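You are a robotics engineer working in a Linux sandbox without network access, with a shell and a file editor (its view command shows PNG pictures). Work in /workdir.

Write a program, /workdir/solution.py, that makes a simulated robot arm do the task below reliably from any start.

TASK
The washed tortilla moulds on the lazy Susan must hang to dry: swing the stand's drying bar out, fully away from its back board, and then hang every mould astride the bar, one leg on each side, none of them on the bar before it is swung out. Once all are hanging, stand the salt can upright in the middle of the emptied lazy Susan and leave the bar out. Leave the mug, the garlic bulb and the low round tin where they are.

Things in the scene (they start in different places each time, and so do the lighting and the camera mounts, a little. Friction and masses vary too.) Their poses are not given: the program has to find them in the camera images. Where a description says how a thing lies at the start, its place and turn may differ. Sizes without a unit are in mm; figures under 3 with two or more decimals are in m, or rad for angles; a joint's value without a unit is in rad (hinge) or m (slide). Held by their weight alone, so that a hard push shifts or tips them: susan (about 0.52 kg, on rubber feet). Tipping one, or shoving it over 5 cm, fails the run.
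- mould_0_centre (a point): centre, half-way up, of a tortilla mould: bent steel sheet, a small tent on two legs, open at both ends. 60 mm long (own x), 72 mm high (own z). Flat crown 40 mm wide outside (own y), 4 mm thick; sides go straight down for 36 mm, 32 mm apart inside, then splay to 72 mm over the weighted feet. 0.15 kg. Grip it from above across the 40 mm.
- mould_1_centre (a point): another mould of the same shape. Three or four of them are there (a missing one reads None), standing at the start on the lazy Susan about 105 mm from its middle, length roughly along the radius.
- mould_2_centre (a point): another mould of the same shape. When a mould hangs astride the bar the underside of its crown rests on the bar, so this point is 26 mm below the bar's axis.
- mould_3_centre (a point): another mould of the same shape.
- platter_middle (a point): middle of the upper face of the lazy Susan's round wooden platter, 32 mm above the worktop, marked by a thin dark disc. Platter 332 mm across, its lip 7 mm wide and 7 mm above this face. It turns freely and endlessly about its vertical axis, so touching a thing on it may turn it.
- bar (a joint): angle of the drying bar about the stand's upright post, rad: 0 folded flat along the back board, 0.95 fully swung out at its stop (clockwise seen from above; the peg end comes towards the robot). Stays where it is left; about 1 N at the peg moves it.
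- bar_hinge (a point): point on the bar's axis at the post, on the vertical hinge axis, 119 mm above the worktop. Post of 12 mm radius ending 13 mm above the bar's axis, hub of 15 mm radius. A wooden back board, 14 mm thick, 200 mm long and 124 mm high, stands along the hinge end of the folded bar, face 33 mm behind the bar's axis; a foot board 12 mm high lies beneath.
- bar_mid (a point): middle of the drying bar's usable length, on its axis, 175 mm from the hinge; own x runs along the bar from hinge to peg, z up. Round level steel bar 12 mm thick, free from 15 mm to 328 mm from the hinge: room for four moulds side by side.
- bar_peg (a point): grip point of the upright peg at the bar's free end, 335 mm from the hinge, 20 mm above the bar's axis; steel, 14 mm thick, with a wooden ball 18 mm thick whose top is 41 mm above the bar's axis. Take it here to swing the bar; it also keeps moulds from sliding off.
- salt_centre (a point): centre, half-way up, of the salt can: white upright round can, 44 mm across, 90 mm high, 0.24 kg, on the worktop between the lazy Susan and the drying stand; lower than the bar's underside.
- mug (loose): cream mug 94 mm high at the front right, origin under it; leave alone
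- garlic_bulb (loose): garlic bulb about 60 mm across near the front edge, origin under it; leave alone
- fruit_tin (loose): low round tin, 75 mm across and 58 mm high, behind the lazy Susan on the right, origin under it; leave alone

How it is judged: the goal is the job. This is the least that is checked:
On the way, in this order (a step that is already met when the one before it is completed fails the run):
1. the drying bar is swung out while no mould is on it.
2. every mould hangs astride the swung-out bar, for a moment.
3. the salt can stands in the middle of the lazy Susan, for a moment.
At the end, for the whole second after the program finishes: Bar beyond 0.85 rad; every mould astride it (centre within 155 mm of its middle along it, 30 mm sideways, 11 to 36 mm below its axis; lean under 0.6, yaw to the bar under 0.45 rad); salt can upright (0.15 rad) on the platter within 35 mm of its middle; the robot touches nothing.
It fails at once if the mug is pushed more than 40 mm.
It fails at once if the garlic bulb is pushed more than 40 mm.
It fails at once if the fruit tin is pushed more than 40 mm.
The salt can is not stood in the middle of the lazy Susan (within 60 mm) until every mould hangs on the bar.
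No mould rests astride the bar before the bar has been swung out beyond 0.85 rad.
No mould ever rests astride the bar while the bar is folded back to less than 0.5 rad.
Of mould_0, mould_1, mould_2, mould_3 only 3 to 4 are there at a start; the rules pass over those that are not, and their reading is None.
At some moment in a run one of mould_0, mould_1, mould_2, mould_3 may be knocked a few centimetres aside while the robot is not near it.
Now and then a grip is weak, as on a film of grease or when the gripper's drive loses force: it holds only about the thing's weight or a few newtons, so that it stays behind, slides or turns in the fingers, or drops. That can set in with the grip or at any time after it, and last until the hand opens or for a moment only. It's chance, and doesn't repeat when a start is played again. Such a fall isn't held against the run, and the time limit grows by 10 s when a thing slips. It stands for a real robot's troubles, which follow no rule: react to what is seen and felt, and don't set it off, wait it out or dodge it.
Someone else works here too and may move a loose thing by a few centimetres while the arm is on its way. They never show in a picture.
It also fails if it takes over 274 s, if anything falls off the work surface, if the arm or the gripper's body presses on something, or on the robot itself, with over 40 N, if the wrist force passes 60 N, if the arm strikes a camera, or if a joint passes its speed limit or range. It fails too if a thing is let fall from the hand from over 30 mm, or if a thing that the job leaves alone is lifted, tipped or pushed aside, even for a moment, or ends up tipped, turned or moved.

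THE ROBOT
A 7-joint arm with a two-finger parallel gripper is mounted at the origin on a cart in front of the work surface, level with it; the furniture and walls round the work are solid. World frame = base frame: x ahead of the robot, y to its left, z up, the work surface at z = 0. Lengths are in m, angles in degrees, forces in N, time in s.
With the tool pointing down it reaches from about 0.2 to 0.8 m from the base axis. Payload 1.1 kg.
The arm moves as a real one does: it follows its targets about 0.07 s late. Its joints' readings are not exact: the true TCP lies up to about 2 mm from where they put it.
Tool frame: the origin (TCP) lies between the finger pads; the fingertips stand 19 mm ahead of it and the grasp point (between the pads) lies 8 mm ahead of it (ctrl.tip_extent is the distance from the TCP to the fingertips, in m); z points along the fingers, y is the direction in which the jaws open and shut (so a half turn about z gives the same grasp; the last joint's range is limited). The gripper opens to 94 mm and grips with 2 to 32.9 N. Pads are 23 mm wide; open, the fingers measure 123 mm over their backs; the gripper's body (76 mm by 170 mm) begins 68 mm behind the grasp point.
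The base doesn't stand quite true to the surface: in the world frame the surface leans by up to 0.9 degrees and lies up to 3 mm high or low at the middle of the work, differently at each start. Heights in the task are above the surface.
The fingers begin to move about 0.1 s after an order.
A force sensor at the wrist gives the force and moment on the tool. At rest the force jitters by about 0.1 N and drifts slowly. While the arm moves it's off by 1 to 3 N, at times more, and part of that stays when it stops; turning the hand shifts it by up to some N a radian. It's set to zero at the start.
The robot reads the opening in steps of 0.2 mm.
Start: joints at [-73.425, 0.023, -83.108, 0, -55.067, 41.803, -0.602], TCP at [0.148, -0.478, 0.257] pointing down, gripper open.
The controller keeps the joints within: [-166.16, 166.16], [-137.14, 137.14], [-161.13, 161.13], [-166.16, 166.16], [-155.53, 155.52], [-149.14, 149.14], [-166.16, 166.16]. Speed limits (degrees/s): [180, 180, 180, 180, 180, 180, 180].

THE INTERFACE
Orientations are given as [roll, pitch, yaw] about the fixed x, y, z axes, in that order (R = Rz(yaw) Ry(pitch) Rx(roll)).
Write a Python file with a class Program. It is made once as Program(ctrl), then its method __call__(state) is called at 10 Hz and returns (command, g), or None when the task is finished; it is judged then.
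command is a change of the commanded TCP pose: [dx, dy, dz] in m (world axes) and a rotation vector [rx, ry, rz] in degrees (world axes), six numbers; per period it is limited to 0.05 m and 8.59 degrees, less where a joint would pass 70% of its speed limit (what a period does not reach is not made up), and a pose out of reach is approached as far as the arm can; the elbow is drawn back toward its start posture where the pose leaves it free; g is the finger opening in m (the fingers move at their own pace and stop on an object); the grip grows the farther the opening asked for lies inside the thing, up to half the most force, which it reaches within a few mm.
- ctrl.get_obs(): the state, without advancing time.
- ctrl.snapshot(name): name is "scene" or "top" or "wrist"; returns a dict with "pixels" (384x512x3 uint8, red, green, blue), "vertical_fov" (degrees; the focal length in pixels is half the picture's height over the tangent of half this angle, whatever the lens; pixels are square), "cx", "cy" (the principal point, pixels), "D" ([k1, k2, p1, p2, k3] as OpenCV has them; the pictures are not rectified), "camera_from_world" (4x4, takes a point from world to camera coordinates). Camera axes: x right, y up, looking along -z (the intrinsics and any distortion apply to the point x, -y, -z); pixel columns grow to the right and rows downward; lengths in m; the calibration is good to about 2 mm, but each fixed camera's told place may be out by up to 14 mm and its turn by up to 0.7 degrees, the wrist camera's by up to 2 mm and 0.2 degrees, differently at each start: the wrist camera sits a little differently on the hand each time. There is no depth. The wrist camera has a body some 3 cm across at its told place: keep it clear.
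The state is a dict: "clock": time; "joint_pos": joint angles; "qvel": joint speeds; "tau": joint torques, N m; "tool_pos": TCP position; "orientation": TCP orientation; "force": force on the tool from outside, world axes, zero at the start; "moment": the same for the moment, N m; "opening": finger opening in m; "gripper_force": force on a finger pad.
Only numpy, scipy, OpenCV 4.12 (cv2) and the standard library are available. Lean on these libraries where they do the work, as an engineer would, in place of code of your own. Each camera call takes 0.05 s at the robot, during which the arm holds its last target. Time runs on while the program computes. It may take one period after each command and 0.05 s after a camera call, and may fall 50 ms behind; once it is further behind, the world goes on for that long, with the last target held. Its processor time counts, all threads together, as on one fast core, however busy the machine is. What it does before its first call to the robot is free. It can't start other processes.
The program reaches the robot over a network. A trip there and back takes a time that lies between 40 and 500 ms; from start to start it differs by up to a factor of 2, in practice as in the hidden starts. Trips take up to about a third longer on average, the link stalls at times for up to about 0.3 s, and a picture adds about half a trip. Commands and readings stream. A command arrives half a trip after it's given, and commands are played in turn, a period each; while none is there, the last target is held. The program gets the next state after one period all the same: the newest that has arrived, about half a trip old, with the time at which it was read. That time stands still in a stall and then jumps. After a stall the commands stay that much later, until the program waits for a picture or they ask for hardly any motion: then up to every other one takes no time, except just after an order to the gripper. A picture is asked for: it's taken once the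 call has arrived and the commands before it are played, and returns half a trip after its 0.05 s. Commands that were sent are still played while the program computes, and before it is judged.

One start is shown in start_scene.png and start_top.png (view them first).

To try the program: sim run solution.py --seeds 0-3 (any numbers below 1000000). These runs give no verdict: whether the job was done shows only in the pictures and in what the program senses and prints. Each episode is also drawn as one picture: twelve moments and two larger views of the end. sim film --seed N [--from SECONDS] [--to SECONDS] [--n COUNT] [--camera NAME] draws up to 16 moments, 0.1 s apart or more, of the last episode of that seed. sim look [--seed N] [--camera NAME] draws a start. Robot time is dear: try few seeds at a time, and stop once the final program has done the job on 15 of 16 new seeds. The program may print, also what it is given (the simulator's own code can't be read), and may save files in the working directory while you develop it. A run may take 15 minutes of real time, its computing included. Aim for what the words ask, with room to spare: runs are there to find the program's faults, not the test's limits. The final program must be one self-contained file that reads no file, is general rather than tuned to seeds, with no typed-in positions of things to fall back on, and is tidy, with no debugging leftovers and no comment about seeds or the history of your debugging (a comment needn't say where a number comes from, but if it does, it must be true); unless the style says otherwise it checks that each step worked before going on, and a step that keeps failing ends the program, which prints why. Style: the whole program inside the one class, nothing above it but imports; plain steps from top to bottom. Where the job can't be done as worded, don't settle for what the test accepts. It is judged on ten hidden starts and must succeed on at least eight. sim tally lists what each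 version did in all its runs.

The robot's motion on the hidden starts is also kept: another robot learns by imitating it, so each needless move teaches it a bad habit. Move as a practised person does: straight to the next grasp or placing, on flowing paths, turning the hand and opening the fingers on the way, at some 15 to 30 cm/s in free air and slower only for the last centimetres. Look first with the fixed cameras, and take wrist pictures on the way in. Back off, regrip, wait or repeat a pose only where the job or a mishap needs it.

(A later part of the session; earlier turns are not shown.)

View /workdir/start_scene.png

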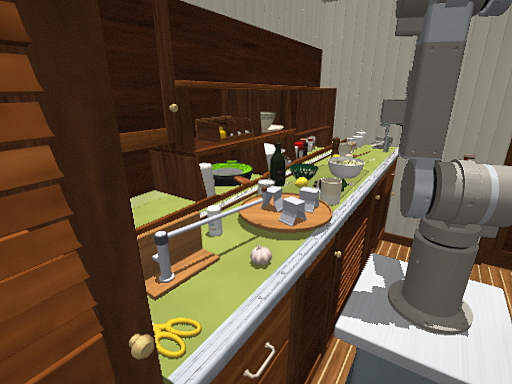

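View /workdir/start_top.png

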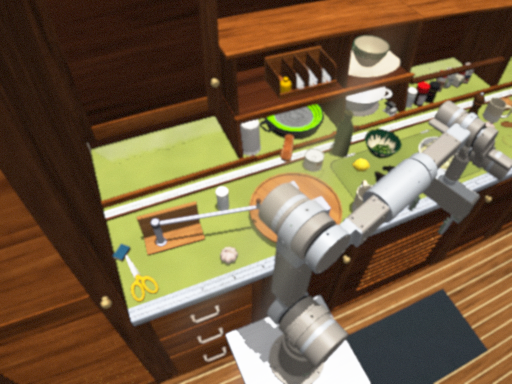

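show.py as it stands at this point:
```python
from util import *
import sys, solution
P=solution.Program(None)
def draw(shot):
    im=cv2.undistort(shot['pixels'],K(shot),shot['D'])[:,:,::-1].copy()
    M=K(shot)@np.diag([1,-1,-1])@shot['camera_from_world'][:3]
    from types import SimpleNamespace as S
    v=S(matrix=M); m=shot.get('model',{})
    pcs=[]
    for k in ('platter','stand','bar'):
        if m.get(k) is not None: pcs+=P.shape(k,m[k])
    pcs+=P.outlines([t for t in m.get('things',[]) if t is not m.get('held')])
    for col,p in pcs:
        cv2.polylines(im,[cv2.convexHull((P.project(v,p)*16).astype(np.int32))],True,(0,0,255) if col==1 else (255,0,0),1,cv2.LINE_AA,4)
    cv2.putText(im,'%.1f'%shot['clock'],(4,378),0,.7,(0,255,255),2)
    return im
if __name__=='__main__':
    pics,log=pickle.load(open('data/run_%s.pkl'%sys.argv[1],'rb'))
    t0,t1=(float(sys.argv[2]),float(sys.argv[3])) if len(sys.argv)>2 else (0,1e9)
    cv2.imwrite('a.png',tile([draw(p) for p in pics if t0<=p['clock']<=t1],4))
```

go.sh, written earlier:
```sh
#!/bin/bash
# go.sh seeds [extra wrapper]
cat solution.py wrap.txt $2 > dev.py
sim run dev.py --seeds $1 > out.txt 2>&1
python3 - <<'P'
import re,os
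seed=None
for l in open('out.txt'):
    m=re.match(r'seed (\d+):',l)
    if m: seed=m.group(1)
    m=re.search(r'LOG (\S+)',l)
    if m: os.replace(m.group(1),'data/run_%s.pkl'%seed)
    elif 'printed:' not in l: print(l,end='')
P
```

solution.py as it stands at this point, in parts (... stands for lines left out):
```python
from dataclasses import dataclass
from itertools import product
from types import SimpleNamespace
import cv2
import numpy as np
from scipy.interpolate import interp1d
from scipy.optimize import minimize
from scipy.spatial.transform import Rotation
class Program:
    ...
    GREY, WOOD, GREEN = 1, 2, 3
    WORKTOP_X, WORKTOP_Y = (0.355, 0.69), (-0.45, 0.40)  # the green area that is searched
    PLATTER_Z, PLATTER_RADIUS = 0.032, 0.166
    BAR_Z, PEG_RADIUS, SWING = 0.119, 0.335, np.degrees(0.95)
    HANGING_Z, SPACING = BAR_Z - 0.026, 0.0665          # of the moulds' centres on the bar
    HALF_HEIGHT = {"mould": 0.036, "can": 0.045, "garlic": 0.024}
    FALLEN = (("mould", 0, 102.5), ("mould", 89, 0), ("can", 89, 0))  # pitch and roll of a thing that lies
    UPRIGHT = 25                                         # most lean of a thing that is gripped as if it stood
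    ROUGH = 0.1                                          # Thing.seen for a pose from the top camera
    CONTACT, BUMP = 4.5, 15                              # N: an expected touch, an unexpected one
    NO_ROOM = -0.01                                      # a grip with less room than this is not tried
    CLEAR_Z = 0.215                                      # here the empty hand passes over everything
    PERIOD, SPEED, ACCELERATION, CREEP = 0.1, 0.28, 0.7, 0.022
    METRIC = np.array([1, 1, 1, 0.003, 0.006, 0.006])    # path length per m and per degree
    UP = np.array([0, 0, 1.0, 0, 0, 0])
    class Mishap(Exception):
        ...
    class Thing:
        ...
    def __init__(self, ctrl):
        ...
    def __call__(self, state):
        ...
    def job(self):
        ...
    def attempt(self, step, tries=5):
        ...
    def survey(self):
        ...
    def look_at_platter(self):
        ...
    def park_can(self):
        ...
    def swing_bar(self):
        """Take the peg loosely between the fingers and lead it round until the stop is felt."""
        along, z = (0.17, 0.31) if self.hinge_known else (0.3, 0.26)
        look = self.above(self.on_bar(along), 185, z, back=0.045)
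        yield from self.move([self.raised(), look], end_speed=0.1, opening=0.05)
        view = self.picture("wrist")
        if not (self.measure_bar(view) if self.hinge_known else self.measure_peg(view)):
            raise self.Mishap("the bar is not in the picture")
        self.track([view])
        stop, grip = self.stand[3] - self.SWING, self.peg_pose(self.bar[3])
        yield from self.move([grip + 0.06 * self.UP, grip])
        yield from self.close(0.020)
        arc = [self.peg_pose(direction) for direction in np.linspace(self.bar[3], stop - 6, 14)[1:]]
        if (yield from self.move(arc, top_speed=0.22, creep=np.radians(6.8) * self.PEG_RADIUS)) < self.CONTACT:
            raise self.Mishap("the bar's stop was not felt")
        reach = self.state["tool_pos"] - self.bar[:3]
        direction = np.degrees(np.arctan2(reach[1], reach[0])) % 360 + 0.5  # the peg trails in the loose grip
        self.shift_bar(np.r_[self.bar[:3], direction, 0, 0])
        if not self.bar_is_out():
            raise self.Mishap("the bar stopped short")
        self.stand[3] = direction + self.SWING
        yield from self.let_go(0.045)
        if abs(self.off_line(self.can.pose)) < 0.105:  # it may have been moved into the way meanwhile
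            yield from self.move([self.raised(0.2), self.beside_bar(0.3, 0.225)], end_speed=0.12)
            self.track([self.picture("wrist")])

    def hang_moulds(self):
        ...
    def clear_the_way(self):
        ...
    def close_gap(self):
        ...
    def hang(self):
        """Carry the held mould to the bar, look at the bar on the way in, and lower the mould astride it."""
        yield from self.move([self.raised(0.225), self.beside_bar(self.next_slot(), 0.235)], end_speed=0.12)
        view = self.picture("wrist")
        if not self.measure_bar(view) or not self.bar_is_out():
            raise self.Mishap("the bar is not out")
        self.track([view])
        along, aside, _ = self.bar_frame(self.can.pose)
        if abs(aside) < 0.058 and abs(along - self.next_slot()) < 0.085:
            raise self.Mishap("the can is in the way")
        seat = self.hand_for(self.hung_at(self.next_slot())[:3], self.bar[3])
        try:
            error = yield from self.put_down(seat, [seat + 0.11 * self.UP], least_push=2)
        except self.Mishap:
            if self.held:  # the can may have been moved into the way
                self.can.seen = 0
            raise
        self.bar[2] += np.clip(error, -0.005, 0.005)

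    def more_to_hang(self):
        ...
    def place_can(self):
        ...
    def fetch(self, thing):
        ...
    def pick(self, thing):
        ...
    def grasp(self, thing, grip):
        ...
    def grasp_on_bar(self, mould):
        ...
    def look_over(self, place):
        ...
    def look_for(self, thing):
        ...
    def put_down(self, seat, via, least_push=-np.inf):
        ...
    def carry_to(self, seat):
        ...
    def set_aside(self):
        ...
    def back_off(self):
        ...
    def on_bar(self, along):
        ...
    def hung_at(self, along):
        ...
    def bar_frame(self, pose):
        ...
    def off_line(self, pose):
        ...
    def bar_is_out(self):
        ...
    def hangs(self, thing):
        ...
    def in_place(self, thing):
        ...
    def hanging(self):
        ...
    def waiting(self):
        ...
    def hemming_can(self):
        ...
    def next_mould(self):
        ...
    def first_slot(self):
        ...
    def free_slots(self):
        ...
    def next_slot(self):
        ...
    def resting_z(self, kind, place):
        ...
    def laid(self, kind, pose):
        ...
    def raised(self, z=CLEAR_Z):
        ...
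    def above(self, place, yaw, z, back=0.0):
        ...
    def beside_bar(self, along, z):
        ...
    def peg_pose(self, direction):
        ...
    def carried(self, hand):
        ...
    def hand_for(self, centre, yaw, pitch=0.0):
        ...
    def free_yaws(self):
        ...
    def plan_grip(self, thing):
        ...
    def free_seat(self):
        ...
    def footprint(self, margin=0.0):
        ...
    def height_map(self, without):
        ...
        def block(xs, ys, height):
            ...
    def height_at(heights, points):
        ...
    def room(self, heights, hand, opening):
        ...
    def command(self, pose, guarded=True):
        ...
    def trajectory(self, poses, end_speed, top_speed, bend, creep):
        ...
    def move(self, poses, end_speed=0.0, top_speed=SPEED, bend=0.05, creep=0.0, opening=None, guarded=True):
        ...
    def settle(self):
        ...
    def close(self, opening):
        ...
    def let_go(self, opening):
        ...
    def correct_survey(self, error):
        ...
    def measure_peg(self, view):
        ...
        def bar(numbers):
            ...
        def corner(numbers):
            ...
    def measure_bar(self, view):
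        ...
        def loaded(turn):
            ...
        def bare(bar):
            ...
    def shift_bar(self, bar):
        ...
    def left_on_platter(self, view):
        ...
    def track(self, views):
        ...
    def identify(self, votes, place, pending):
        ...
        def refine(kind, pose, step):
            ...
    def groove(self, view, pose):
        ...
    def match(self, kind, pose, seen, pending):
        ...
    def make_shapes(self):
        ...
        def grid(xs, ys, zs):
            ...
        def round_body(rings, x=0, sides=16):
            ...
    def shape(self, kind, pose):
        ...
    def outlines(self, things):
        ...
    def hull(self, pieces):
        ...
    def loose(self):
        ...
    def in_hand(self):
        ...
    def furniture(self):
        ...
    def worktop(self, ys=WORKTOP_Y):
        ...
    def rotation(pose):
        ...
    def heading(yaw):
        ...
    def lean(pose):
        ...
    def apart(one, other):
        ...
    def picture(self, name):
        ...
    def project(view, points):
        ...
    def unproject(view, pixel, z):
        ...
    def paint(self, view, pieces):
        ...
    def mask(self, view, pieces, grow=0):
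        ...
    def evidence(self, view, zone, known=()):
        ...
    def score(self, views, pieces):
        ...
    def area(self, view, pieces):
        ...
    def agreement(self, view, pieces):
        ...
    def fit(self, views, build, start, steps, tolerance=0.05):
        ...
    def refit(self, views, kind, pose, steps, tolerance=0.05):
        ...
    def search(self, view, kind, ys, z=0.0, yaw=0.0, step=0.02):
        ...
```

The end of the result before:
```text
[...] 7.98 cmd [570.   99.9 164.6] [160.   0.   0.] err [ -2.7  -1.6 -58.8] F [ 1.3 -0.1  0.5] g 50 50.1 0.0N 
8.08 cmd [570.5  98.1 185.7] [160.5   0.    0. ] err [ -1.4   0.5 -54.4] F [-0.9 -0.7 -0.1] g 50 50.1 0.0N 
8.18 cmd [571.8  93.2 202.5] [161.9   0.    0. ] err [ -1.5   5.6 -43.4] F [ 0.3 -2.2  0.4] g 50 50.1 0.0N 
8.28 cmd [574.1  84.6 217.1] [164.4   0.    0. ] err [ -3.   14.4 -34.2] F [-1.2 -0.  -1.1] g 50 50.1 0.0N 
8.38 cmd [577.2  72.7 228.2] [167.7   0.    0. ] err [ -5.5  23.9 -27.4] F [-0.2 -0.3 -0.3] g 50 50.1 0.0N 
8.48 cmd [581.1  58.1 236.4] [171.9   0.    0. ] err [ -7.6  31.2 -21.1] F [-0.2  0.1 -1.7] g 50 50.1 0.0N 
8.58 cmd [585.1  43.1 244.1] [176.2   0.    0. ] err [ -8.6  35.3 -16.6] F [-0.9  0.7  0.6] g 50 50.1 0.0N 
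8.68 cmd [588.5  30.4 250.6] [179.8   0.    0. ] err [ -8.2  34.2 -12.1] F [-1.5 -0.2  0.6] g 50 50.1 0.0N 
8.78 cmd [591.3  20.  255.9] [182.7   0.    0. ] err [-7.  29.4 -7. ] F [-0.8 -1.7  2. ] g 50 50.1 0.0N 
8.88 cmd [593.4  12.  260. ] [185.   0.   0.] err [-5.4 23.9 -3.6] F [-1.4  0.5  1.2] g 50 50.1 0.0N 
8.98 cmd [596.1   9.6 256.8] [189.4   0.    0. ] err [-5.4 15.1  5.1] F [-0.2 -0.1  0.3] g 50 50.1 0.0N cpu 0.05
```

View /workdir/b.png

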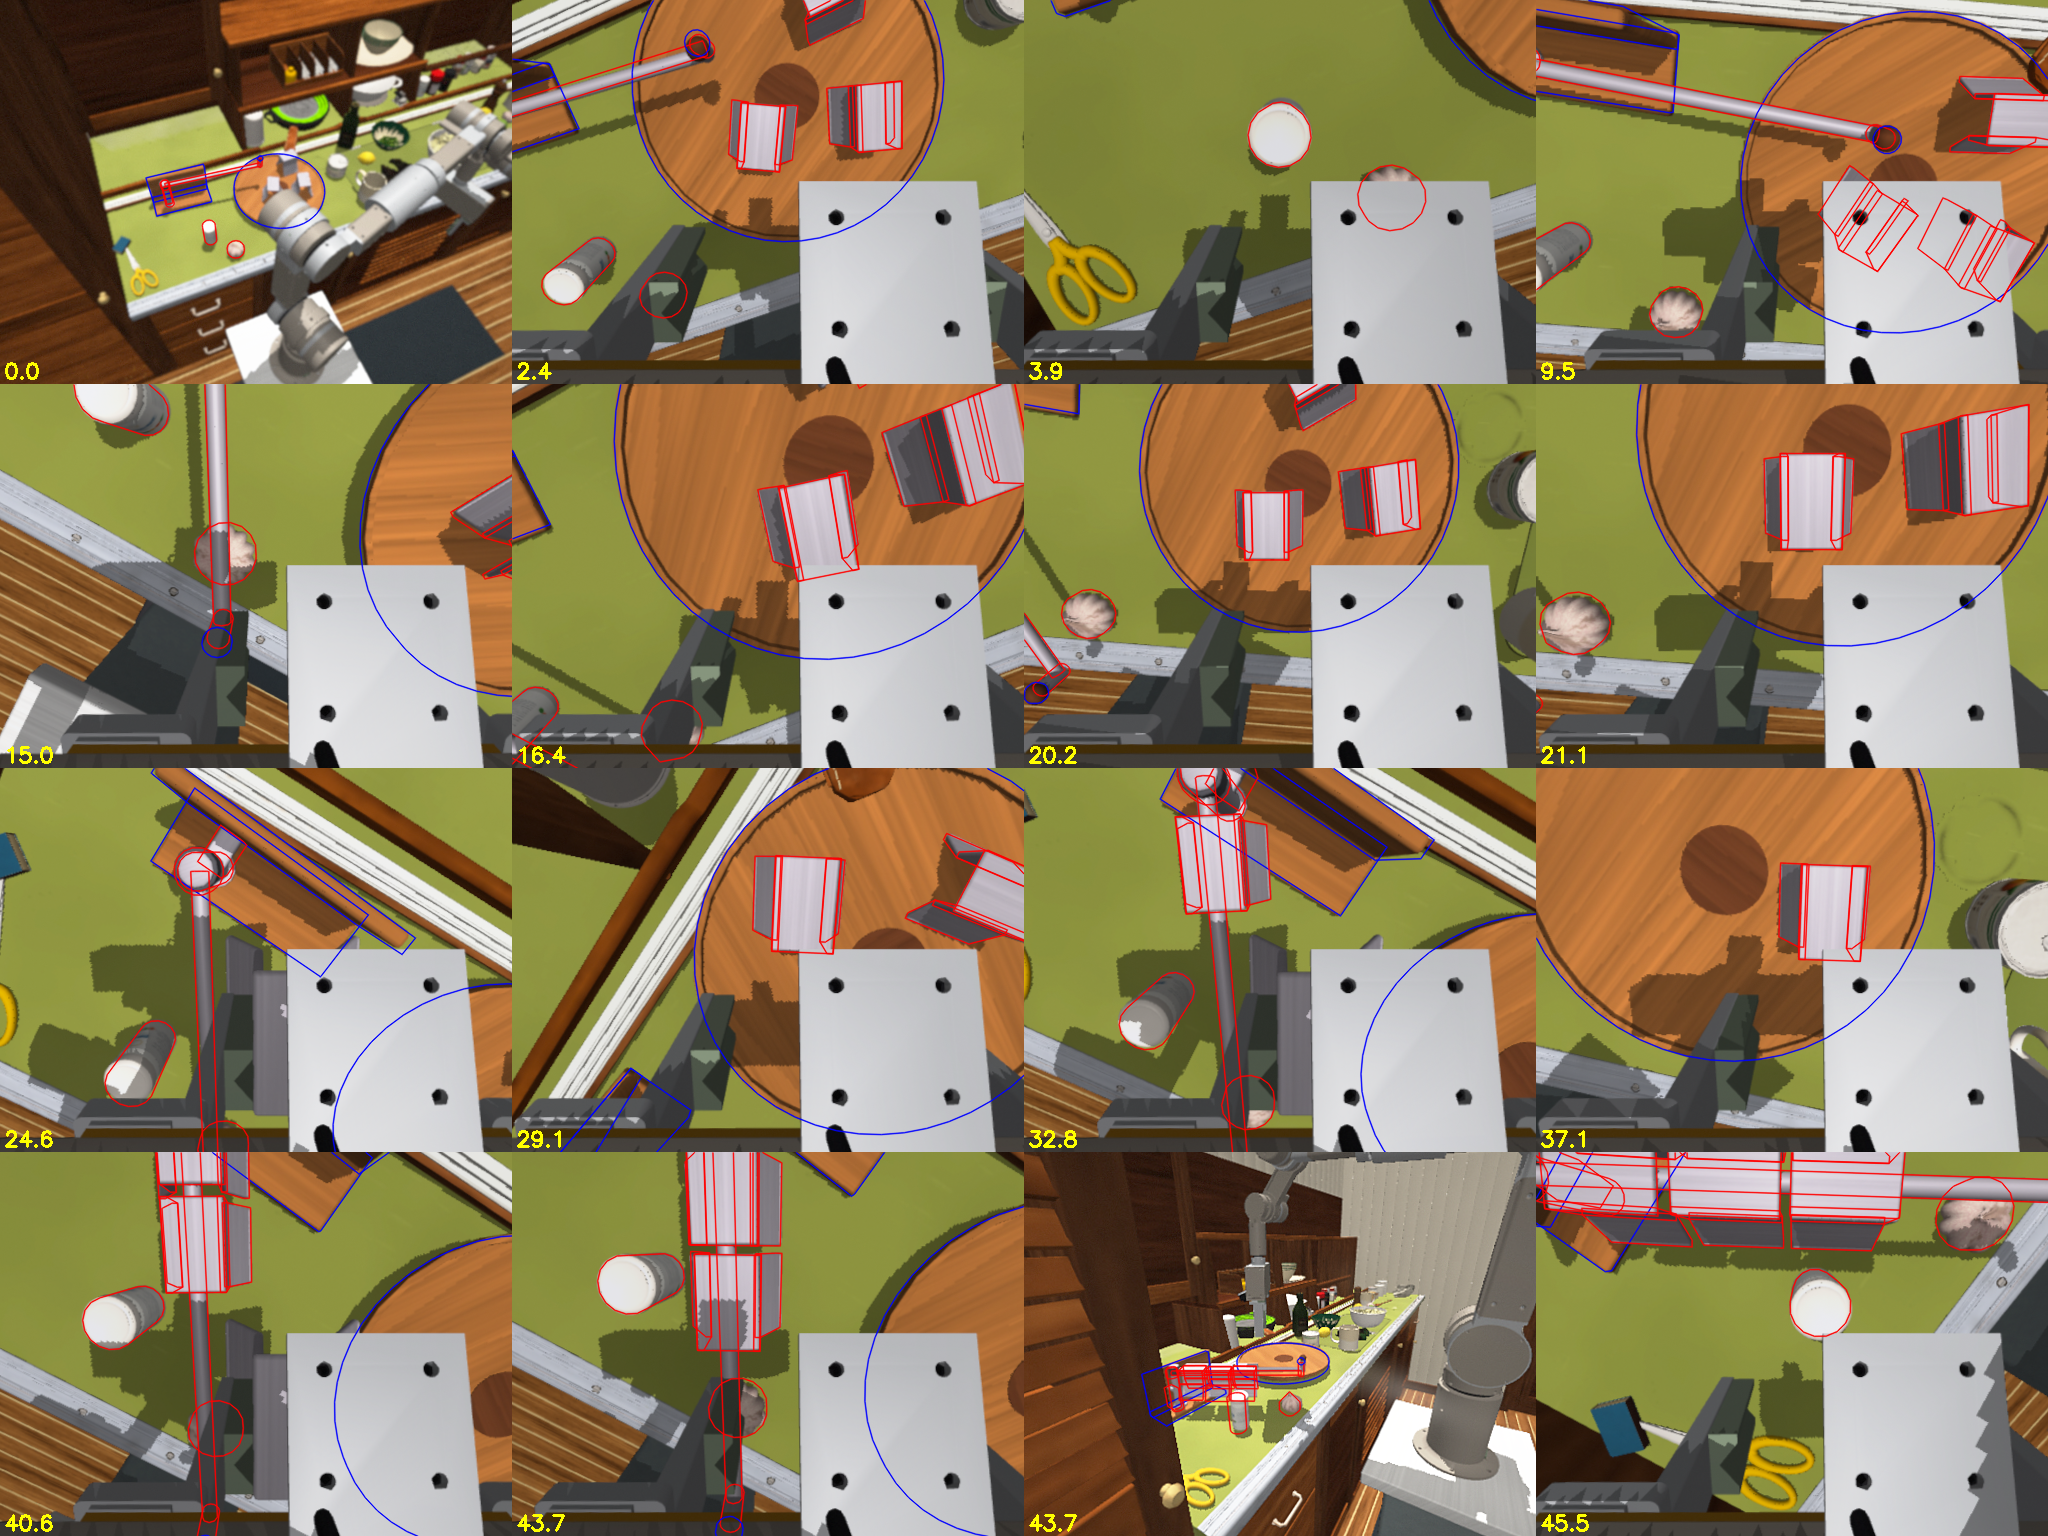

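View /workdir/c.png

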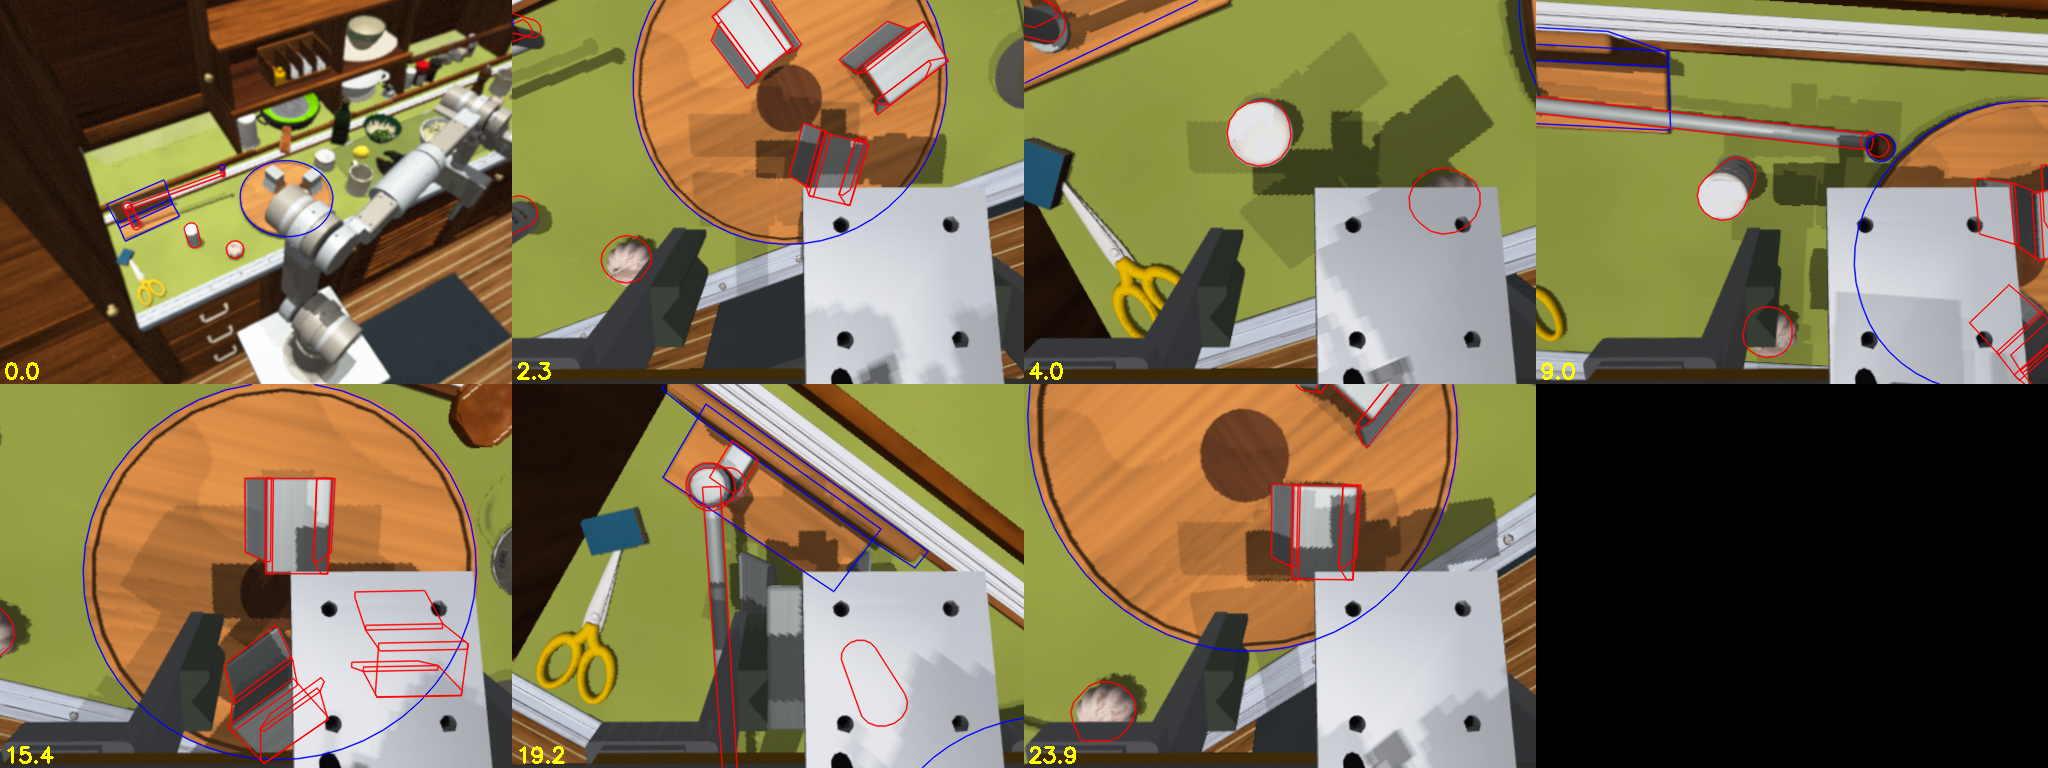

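```bash
cd /workdir && python3 - <<'P'
s=open('solution.py').read()
def rep(a,b):
    global s
    assert s.count(a)==1,a
    s=s.replace(a,b)
rep('''[self.raised(), look], end_speed=0.1, opening=0.05)''','''[self.raised(), look], end_speed=0.1)''')
rep('''        yield from self.move([grip + 0.06 * self.UP, grip])
''','''        yield from self.move([grip + 0.06 * self.UP, grip], opening=0.05)
''')
open('solution.py','w').write(s)
P
cat > hem.txt <<'P'
_P2 = Program
class Program(_P2):
    """Test rig: ignores the can until two moulds hang."""
    _real = None
    def park_can(s):
        if not s.hinge_known: return
        if s._real is None:
            s._real = s.can; s.things.remove(s.can); s.can = s.Thing('can', np.array([.6, -.9, .045, 0, 0, 0]), 1)
            s.log('RIG can at', s.bar_frame(s._real.pose))
        yield from super().park_can()
    def hang(s):
        yield from super().hang()
        if len(s.hanging()) == 2 and s.can is not s._real:
            s.can = s._real; s.things.append(s.can)
P
./go.sh 105 hem.txt; python3 show.py 105 7 100
```

View /workdir/a.png

```text
seed 105: ran (64.74 s, 0.67 s of it while the program computed)
  peaks (forces smoothed over 0.04 s; joint_speed as a share of its limit): {'wrist_N': 13.28, 'joint_speed': 0.53}; upsets: ['salt was moved 29 mm at 6.2 s', 'mould_1 knocked at 30.4 s']
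    8.8 swung -0.0361
    8.8 RIG can at [0.1838 0.0347 0.045 ]
    16.1 seated 0.0001
    24.9 seated -0.0011
    26.6 set aside mould [0.121 0.   ] 0.0002
    29.5 seated 0.0015
    33.9 set aside can [0.1859 0.0323] 0.0326
    36.5 seated -0.0002
    43.4 seated 0.0016
    52.5 seated -0.0005
    56.7 s, place_can: the can slipped
    62.0 seated 0.0034
    Done: 3 moulds hang on the bar and the can stands on the lazy Susan.
    63.0 final can [-0.0007  0.001 ] hung [ 0.0551  0.0026  0.1892  0.0002  0.1208 -0.0022]
seed 105 drawn, picture: /workdir/pics/film_47_105.png
1 run
```

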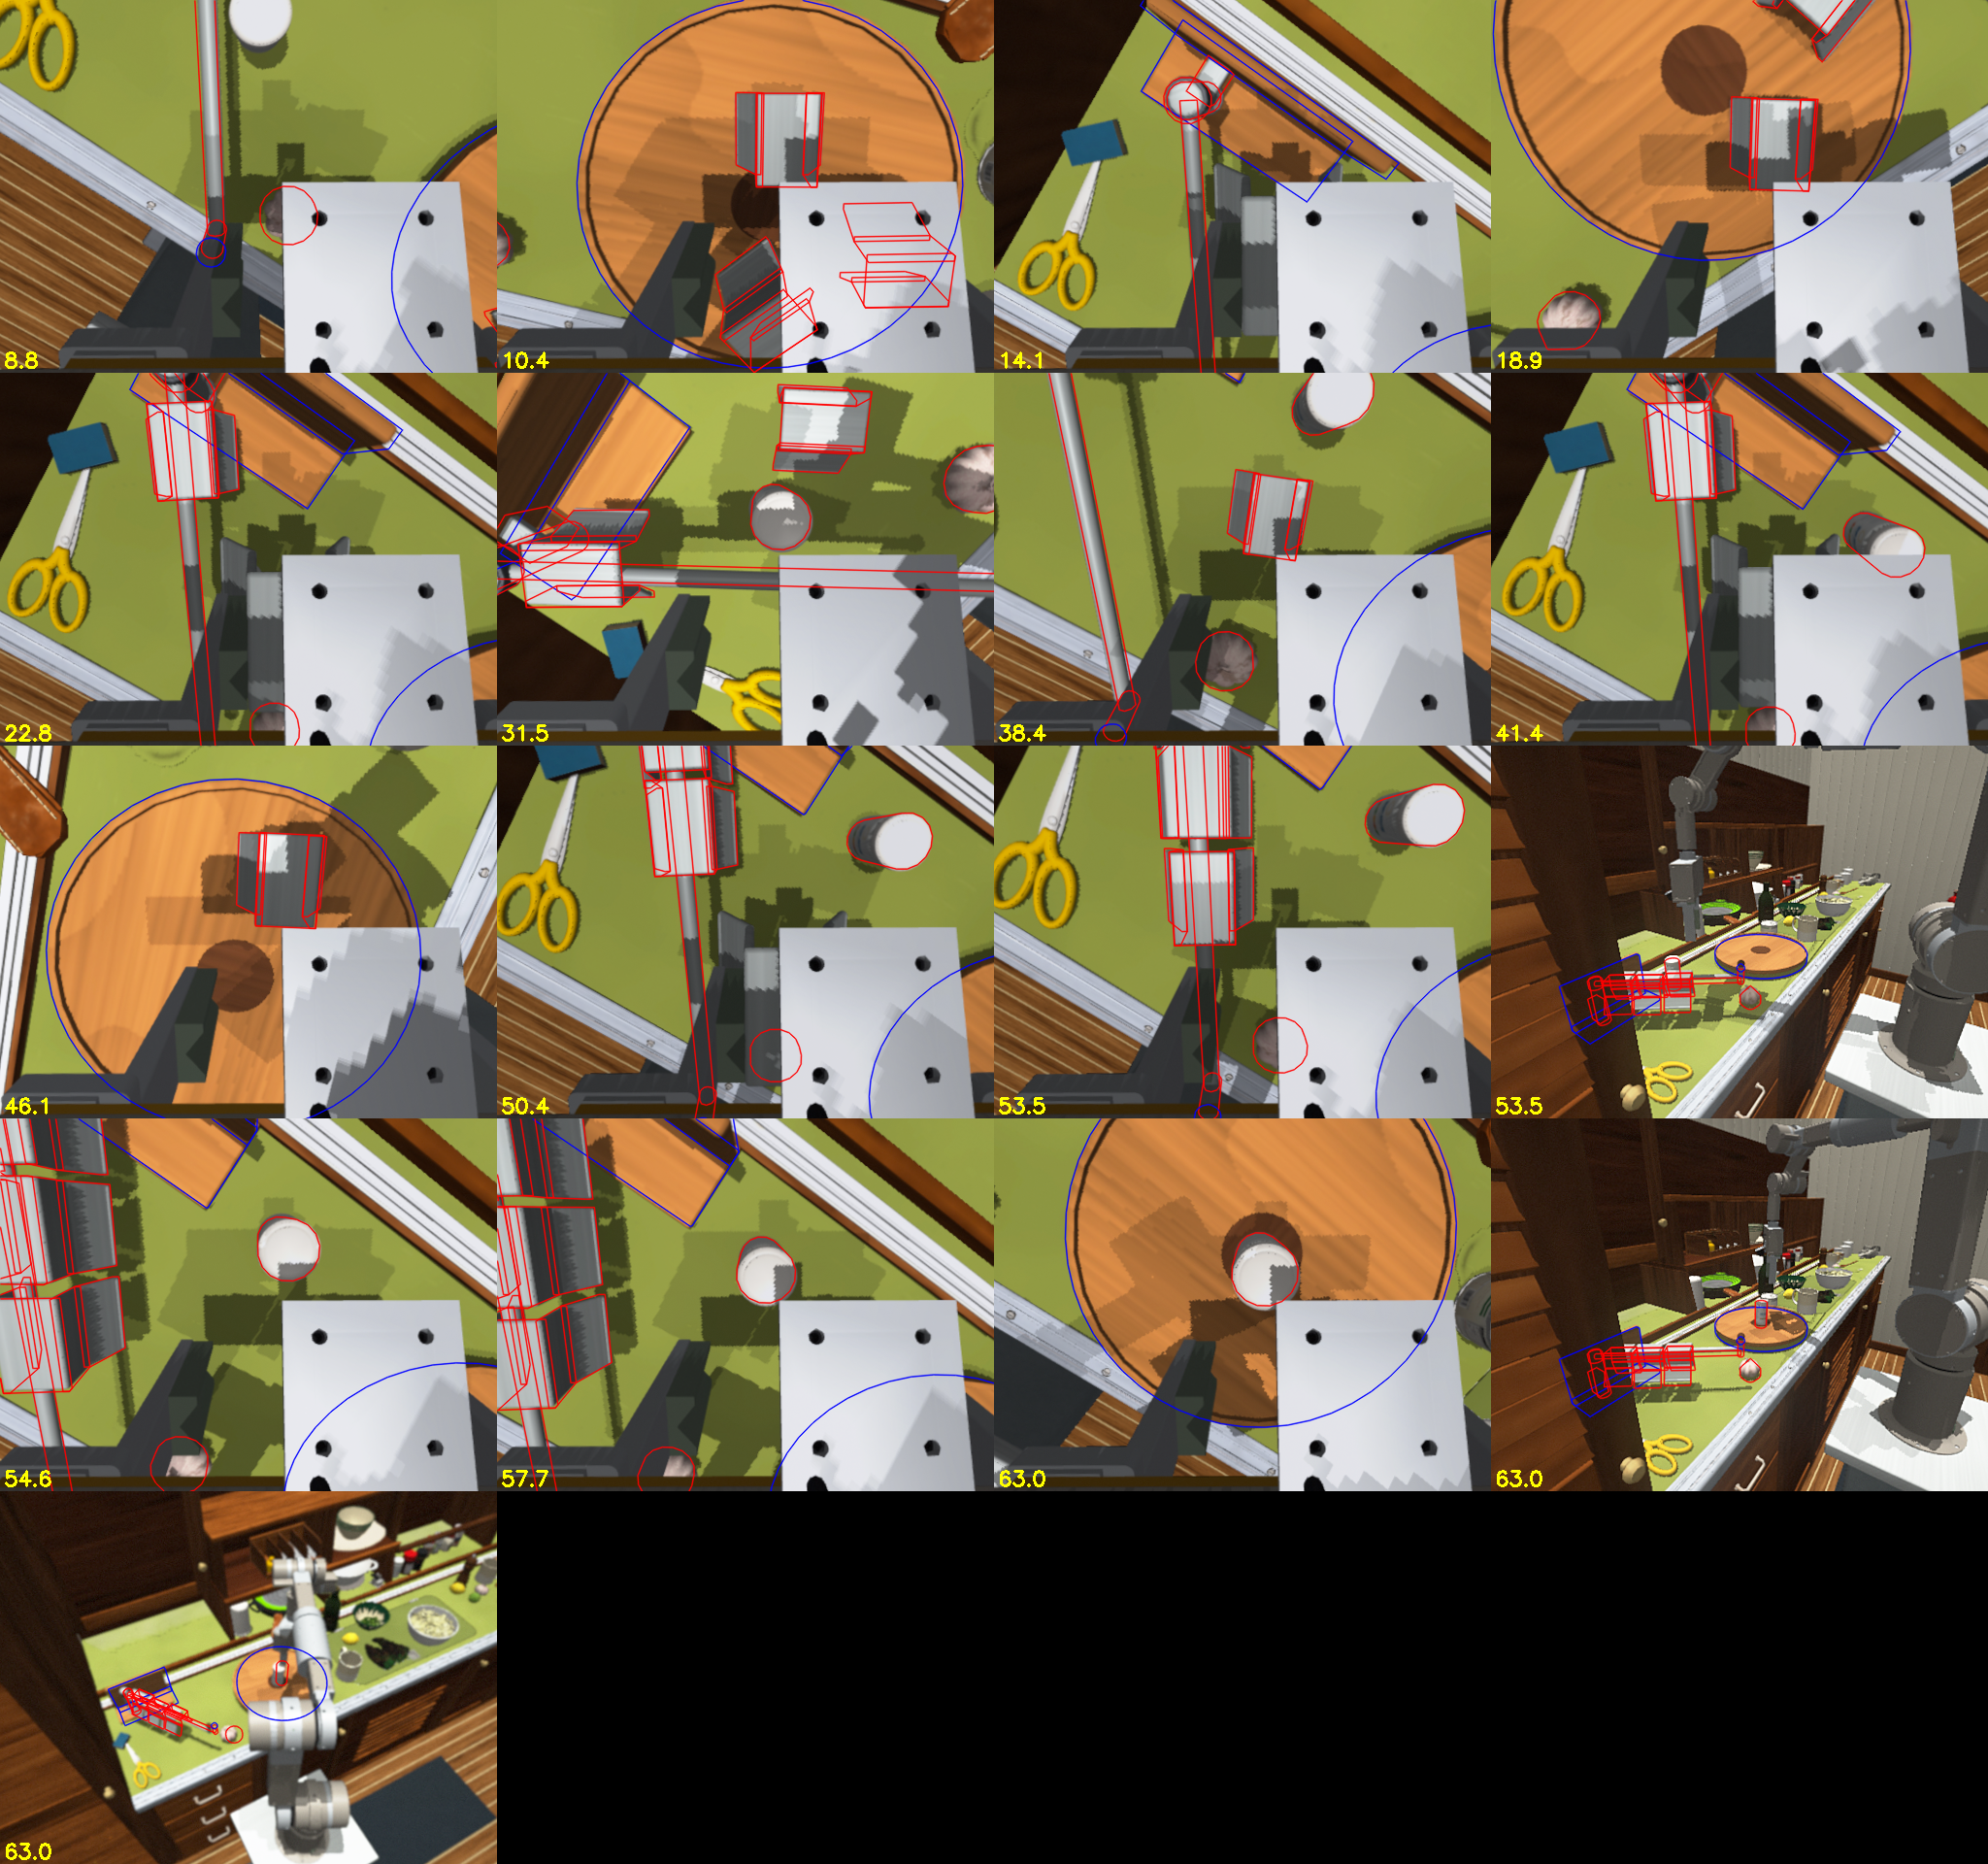

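```bash
cd /workdir && python3 - <<'P'
s=open('solution.py').read()
def rep(a,b):
    global s
    assert s.count(a)==1,a
    s=s.replace(a,b)
rep('''        if abs(self.off_line(self.can.pose)) < 0.105:  # it may have been moved into the way meanwhile
            yield from self.move([self.raised(0.2), self.beside_bar(0.3, 0.225)], end_speed=0.12)
''','''        along, aside, _ = self.bar_frame(self.can.pose)
        if abs(aside) < 0.1:  # the can may have been moved into the way meanwhile
            yield from self.move([self.raised(0.2), self.beside_bar(along + 0.1, 0.225)], end_speed=0.12)
''')
open('solution.py','w').write(s)
P
sed -n 1,345p solution.py
```

```text
from dataclasses import dataclass
from itertools import product
from types import SimpleNamespace

import cv2
import numpy as np
from scipy.interpolate import interp1d
from scipy.optimize import minimize
from scipy.spatial.transform import Rotation


class Program:
    """Swing the drying bar out, hang the moulds on it, stand the salt can on the lazy Susan.

    Things are found by fitting their known outlines to pictures sorted into three colours.
    A pose is [x, y, z, yaw, pitch, roll] in m and degrees; the hand points down at zero pitch
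    and roll. The steps are generators that yield one command per period.
    """

    GREY, WOOD, GREEN = 1, 2, 3
    WORKTOP_X, WORKTOP_Y = (0.355, 0.69), (-0.45, 0.40)  # the green area that is searched
    PLATTER_Z, PLATTER_RADIUS = 0.032, 0.166
    BAR_Z, PEG_RADIUS, SWING = 0.119, 0.335, np.degrees(0.95)
    HANGING_Z, SPACING = BAR_Z - 0.026, 0.0665          # of the moulds' centres on the bar
    HALF_HEIGHT = {"mould": 0.036, "can": 0.045, "garlic": 0.024}
    FALLEN = (("mould", 0, 102.5), ("mould", 89, 0), ("can", 89, 0))  # pitch and roll of a thing that lies
    UPRIGHT = 25                                         # most lean of a thing that is gripped as if it stood
    ROUGH = 0.1                                          # Thing.seen for a pose from the top camera
    CONTACT, BUMP = 4.5, 15                              # N: an expected touch, an unexpected one
    NO_ROOM = -0.01                                      # a grip with less room than this is not tried
    CLEAR_Z = 0.215                                      # here the empty hand passes over everything
    PERIOD, SPEED, ACCELERATION, CREEP = 0.1, 0.28, 0.7, 0.022
    METRIC = np.array([1, 1, 1, 0.003, 0.006, 0.006])    # path length per m and per degree
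    UP = np.array([0, 0, 1.0, 0, 0, 0])

    class Mishap(Exception):
        """A step did not work and may be tried again."""

    @dataclass(eq=False)
    class Thing:
        kind: str
        pose: np.ndarray
        seen: float            # share of its outline in the picture that gave the pose; 0 while it is lost
        handled: bool = False

    def __init__(self, ctrl):
        cv2.setNumThreads(1)
        self.ctrl = ctrl
        self.make_shapes()
        self.things, self.held, self.hinge_known = [], None, False
        self.steps = self.job()

    def __call__(self, state):
        self.state = state
        try:
            return next(self.steps, None)
        except self.Mishap as reason:
            print("Stopped:", reason)
            return None

    # ------------------------------------------------------------------ the job

    def job(self):
        self.pose = np.r_[self.state["tool_pos"], self.state["orientation"][2] % 360, 0, 0]
        self.speed, self.opening = 0.0, self.state["opening"]
        self.survey()
        yield from self.attempt(self.look_at_platter)
        yield from self.attempt(self.park_can)
        yield from self.attempt(self.swing_bar)
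        yield from self.attempt(self.hang_moulds, tries=10)
        yield from self.attempt(self.place_can)
        print("Done:", len(self.hanging()), "moulds hang on the bar and the can stands on the lazy Susan.")

    def attempt(self, step, tries=5):
        for _ in range(tries):
            try:
                return (yield from step())
            except self.Mishap as mishap:
                reason = f"{step.__name__}: {mishap}"
                print(f"{self.state['clock']:.1f} s, {reason}")
                yield from self.back_off()
        raise self.Mishap(f"{tries} tries failed, the last in {reason}")

    def survey(self):
        """Find the platter, the stand, the can and the garlic with the top camera."""
        view = self.picture("top")
        self.platter = self.search(self.evidence(view, self.worktop()), "platter", self.WORKTOP_Y, step=0.05)
        edge = self.platter[1] + self.PLATTER_RADIUS
        votes = self.evidence(view, self.worktop(), self.shape("platter", self.platter))
        self.stand = self.search(votes, "stand", (edge + 0.15, self.WORKTOP_Y[1]), yaw=270)
        self.bar = max((self.stand - [0, 0, 0, angle, 0, 0] for angle in np.arange(0, self.SWING)),
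                       key=lambda pose: self.score([votes], self.shape("bar", pose)))
        between, readings = (edge - 0.02, self.stand[1]), []
        for order in (("can", "garlic"), ("garlic", "can")):  # both are pale: keep the pairing that explains more
            total, things = 0, []
            for kind in order:
                votes = self.evidence(view, self.worktop(between), self.furniture() + self.outlines(things))
                pose = self.search(votes, kind, between, z=self.HALF_HEIGHT[kind])
                total += self.score([votes], self.shape(kind, pose))
                things.append(self.Thing(kind, pose, self.ROUGH))
            readings.append((total, things))
        self.things = max(readings, key=lambda reading: reading[0])[1]
        self.can, self.garlic = sorted(self.things, key=lambda thing: thing.kind)
        if np.mean(view.colour[self.mask(view, self.outlines([self.can]))] == 0) > 0.7:  # the arm hides it
            self.can.seen = 0

    def look_at_platter(self):
        """Measure the platter and the moulds on it while passing over them."""
        yield from self.move([self.raised(), self.above(self.platter, 160, 0.31, back=0.055)], end_speed=0.15)
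        view = self.picture("wrist")
        votes = self.evidence(view, self.worktop())
        platter = self.refit([votes], "platter", self.platter, [0.01, 0.01, 0.004])
        if self.score([votes], self.shape("platter", platter)) < 15000:
            raise self.Mishap("the lazy Susan is not in the picture")
        self.correct_survey(platter - self.platter)
        self.platter = platter
        self.track([view])

    def park_can(self):
        """Move the can aside if it stands where the moulds are to hang."""
        if not self.can.seen:
            yield from self.look_for(self.can)
        if self.waiting() and abs(self.off_line(self.can.pose)) < 0.064 and (yield from self.fetch(self.can)):
            yield from self.set_aside()

    def swing_bar(self):
        """Take the peg loosely between the fingers and lead it round until the stop is felt."""
        along, z = (0.17, 0.31) if self.hinge_known else (0.3, 0.26)
        look = self.above(self.on_bar(along), 185, z, back=0.045)
        yield from self.move([self.raised(), look], end_speed=0.1)
        view = self.picture("wrist")
        if not (self.measure_bar(view) if self.hinge_known else self.measure_peg(view)):
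            raise self.Mishap("the bar is not in the picture")
        self.track([view])
        stop, grip = self.stand[3] - self.SWING, self.peg_pose(self.bar[3])
        yield from self.move([grip + 0.06 * self.UP, grip], opening=0.05)
        yield from self.close(0.020)
        arc = [self.peg_pose(direction) for direction in np.linspace(self.bar[3], stop - 6, 14)[1:]]
        if (yield from self.move(arc, top_speed=0.22, creep=np.radians(6.8) * self.PEG_RADIUS)) < self.CONTACT:
            raise self.Mishap("the bar's stop was not felt")
        reach = self.state["tool_pos"] - self.bar[:3]
        direction = np.degrees(np.arctan2(reach[1], reach[0])) % 360 + 0.5  # the peg trails in the loose grip
        self.shift_bar(np.r_[self.bar[:3], direction, 0, 0])
        if not self.bar_is_out():
            raise self.Mishap("the bar stopped short")
        self.stand[3] = direction + self.SWING
        yield from self.let_go(0.045)
        along, aside, _ = self.bar_frame(self.can.pose)
        if abs(aside) < 0.1:  # the can may have been moved into the way meanwhile
            yield from self.move([self.raised(0.2), self.beside_bar(along + 0.1, 0.225)], end_speed=0.12)
            self.track([self.picture("wrist")])

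    def hang_moulds(self):
        while self.waiting() or self.hemming_can() or (yield from self.more_to_hang()):
            yield from self.clear_the_way()
            if self.waiting() and (yield from self.fetch(self.next_mould())):
                yield from self.hang()

    def clear_the_way(self):
        """Put right what a mishap or a knock has left wrong; usually there is nothing to do."""
        if self.held:
            yield from self.set_aside()
        if not self.bar_is_out():
            yield from self.swing_bar()
        while len(self.free_slots()) < sum(mould.seen > 0 for mould in self.waiting()):
            yield from self.close_gap()
        while self.hemming_can():
            yield from self.grasp_on_bar(self.hemming_can())
            yield from self.set_aside()
        yield from self.park_can()

    def close_gap(self):
        """Slide the innermost mould that has been knocked outwards back along the bar."""
        slot = self.first_slot()
        for mould in sorted(self.hanging(), key=lambda mould: self.bar_frame(mould.pose)[0]):
            along = self.bar_frame(mould.pose)[0]
            if along > slot + 0.008:
                break
            slot = along + self.SPACING
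        else:
            raise self.Mishap("no room is left on the bar")
        yield from self.grasp_on_bar(mould)
        seat = self.hand_for(self.hung_at(slot)[:3], self.bar[3])
        yield from self.put_down(seat, [self.pose + 0.012 * self.UP, seat + 0.012 * self.UP])

    def hang(self):
        """Carry the held mould to the bar, look at the bar on the way in, and lower the mould astride it."""
        yield from self.move([self.raised(0.225), self.beside_bar(self.next_slot(), 0.235)], end_speed=0.12)
        view = self.picture("wrist")
        if not self.measure_bar(view) or not self.bar_is_out():
            raise self.Mishap("the bar is not out")
        self.track([view])
        along, aside, _ = self.bar_frame(self.can.pose)
        if abs(aside) < 0.058 and abs(along - self.next_slot()) < 0.085:
            raise self.Mishap("the can is in the way")
        seat = self.hand_for(self.hung_at(self.next_slot())[:3], self.bar[3])
        try:
            error = yield from self.put_down(seat, [seat + 0.11 * self.UP], least_push=2)
        except self.Mishap:
            if self.held:  # the can may have been moved into the way
                self.can.seen = 0
            raise
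        self.bar[2] += np.clip(error, -0.005, 0.005)

    def more_to_hang(self):
        """See that the last mould hangs too, that the bar is still out and that the platter is empty."""
        last = max((self.bar_frame(mould.pose)[0] for mould in self.hanging()), default=0.1)
        yield from self.move([self.raised(0.2), self.beside_bar(last + 0.035, 0.225)], end_speed=0.1)
        view = self.picture("wrist")
        self.measure_bar(view)
        self.track([view])
        if len(self.hanging()) < 4 and not self.waiting():
            place = self.left_on_platter(self.picture("scene"))
            if place is not None:
                yield from self.look_over(place)
        if len(self.hanging()) < 3 and not self.waiting():  # there are at least three, so one is lost
            self.things.append(self.Thing("mould", self.platter.copy(), seen=0, handled=True))
        return self.waiting() or not self.bar_is_out()

    def place_can(self):
        if self.waiting() or self.hemming_can():
            yield from self.hang_moulds()
        if not (yield from self.fetch(self.can)):
            return
        middle = np.r_[self.platter[:2], self.resting_z("can", self.platter)]
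        yield from self.carry_to(self.hand_for(middle, self.pose[3]))
        yield from self.move([self.raised(0.19), self.above(self.platter, self.pose[3], 0.21, back=0.03)])
        if self.can not in self.track([self.picture("wrist")]):
            self.can.seen = 0
        if not self.in_place(self.can):
            raise self.Mishap("the can does not stand in the middle")

    # ------------------------------------------------------------------ handling

    def fetch(self, thing):
        """Get a thing upright into the hand; false if it turns out to need no fetching."""
        for _ in range(4):
            if not self.held and not (yield from self.pick(thing)):
                return False
            if self.lean(self.held.pose) < self.UPRIGHT:
                return True
            yield from self.set_aside()
        raise self.Mishap(f"the {thing.kind} will not stand up")

    def pick(self, thing):
        """Reach for a thing, take a last look at it on the way in, and grip it."""
        views = [] if thing.seen else (yield from self.look_for(thing))
        if thing not in self.things or self.in_place(thing):
            return False
        grip = self.plan_grip(thing)
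        look = self.above(thing.pose, grip.pose[3], 0.2, back=0.05 if views else 0.035)
        yield from self.move([self.raised(), look], end_speed=0.1, opening=grip.opening)
        if thing not in self.track(views + [self.picture("wrist")]):
            thing.seen = 0
        if thing.seen < 0.3:
            raise self.Mishap(f"the {thing.kind} is not where it was")
        if self.in_place(thing):
            return False
        grip = self.plan_grip(thing)
        if grip.room < self.NO_ROOM:
            raise self.Mishap(f"there is no room to grip the {thing.kind}")
        along, aside, _ = self.bar_frame(thing.pose)
        over = np.r_[grip.pose[:2], 0.19 if grip.lean or abs(aside) < 0.11 else 0.155, grip.pose[3:]]
        yield from self.move([over, grip.pose], opening=grip.opening)
        yield from self.grasp(thing, grip)
        if abs(aside) < 0.055 and along < self.PEG_RADIUS + 0.05:  # draw it out from under the bar
            away = (np.copysign(0.075, aside) - aside) * self.heading(self.bar[3] + 90)
            yield from self.move([self.pose + 0.008 * self.UP, self.pose + np.r_[away, 0, 0, 0] + 0.01 * self.UP])
        return True

    def grasp(self, thing, grip):
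        yield from self.close(grip.width - 0.01)
        if abs(self.state["opening"] - grip.width) > 0.004:
            thing.seen = 0
            raise self.Mishap(f"the fingers did not close on the {thing.kind}")
        if self.state["gripper_force"] < 8:
            raise self.Mishap("the grip is weak")
        self.held, self.grip, thing.handled = thing, grip, True

    def grasp_on_bar(self, mould):
        mould.pose = self.hung_at(self.bar_frame(mould.pose)[0])
        grip = self.plan_grip(mould)
        yield from self.move([self.raised(0.19), grip.pose + 0.07 * self.UP, grip.pose], opening=grip.opening)
        yield from self.grasp(mould, grip)

    def look_over(self, place):
        yield from self.move([self.raised(), self.above(place, 185, 0.3, back=0.06)], opening=0.07)
        yield from self.settle()
        view = self.picture("wrist")
        self.track([view])
        return view

    def look_for(self, thing):
        """Look round for a lost thing, first where it was last; returns the view that shows it."""
        ys = np.linspace(self.platter[1], self.stand[1] - 0.08, 3)
        spots = sorted(product((0.43, 0.52, 0.61), ys, [0.0]), key=lambda spot: self.apart(spot, thing.pose))
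        turned_away = thing.kind == "mould" and not thing.handled  # it can only have moved on or with the platter
        for spot in [self.platter if turned_away else thing.pose, *map(np.array, spots)]:
            view = yield from self.look_over(spot)
            if thing.seen:
                return [view]
            if turned_away:  # it is listed at its new place, or the last look at the platter will find it
                self.things.remove(thing)
                return []
        raise self.Mishap(f"the {thing.kind} is nowhere to be seen")

    def put_down(self, seat, via, least_push=-np.inf):
        """Lower the held thing until it rests, and let go; returns how far above the seat that was."""
        if (yield from self.move([*via, seat - 0.012 * self.UP], bend=0.035, creep=0.018)) < least_push:
            raise self.Mishap(f"the {self.held.kind} was not felt to rest")
        self.held.pose, self.held = self.carried(seat), None
        yield from self.let_go(min(self.grip.width + 0.02, 0.09))
        return self.pose[2] - seat[2]

    def carry_to(self, seat):
        """Lift the held thing just clear of what is on the way, and put it down at a seat."""
        way = np.linspace(self.pose[:3], seat[:3], 15)[:, None] + self.footprint()
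        highest = self.height_at(self.height_map(self.held), np.vstack(way)).max()
        z = np.clip(highest + 0.12, 0.225 if self.grip.lean else 0, 0.28)
        yield from self.put_down(seat, [self.raised(z), np.r_[seat[:2], z, seat[3:]]])

    def set_aside(self):
        """Set the held thing down in a free place, tilting the hand to stand it up if it was lying."""
        thing = self.held
        yield from self.carry_to(self.free_seat())
        if self.grip.lean:  # it may have fallen over again
            thing.seen = 0

    def back_off(self):
        """After a mishap: stop pressing, open the hand if it is empty, and rise."""
        self.speed = 0.0
        if not self.held:
            self.opening = np.clip(self.state["opening"] + 0.025, max(self.opening, 0.06), 0.09)
        if np.linalg.norm(self.state["force"]) > 8:
            yield self.command(np.r_[self.state["tool_pos"], self.pose[3:]], guarded=False)
        yield from self.move([self.raised()], guarded=False)

    # ------------------------------------------------------------------ planning

    def on_bar(self, along):
        return self.bar[:3] + along * self.heading(self.bar[3])

    def hung_at(self, along):
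        return self.above(self.on_bar(along), self.bar[3], self.bar[2] + self.HANGING_Z)
```

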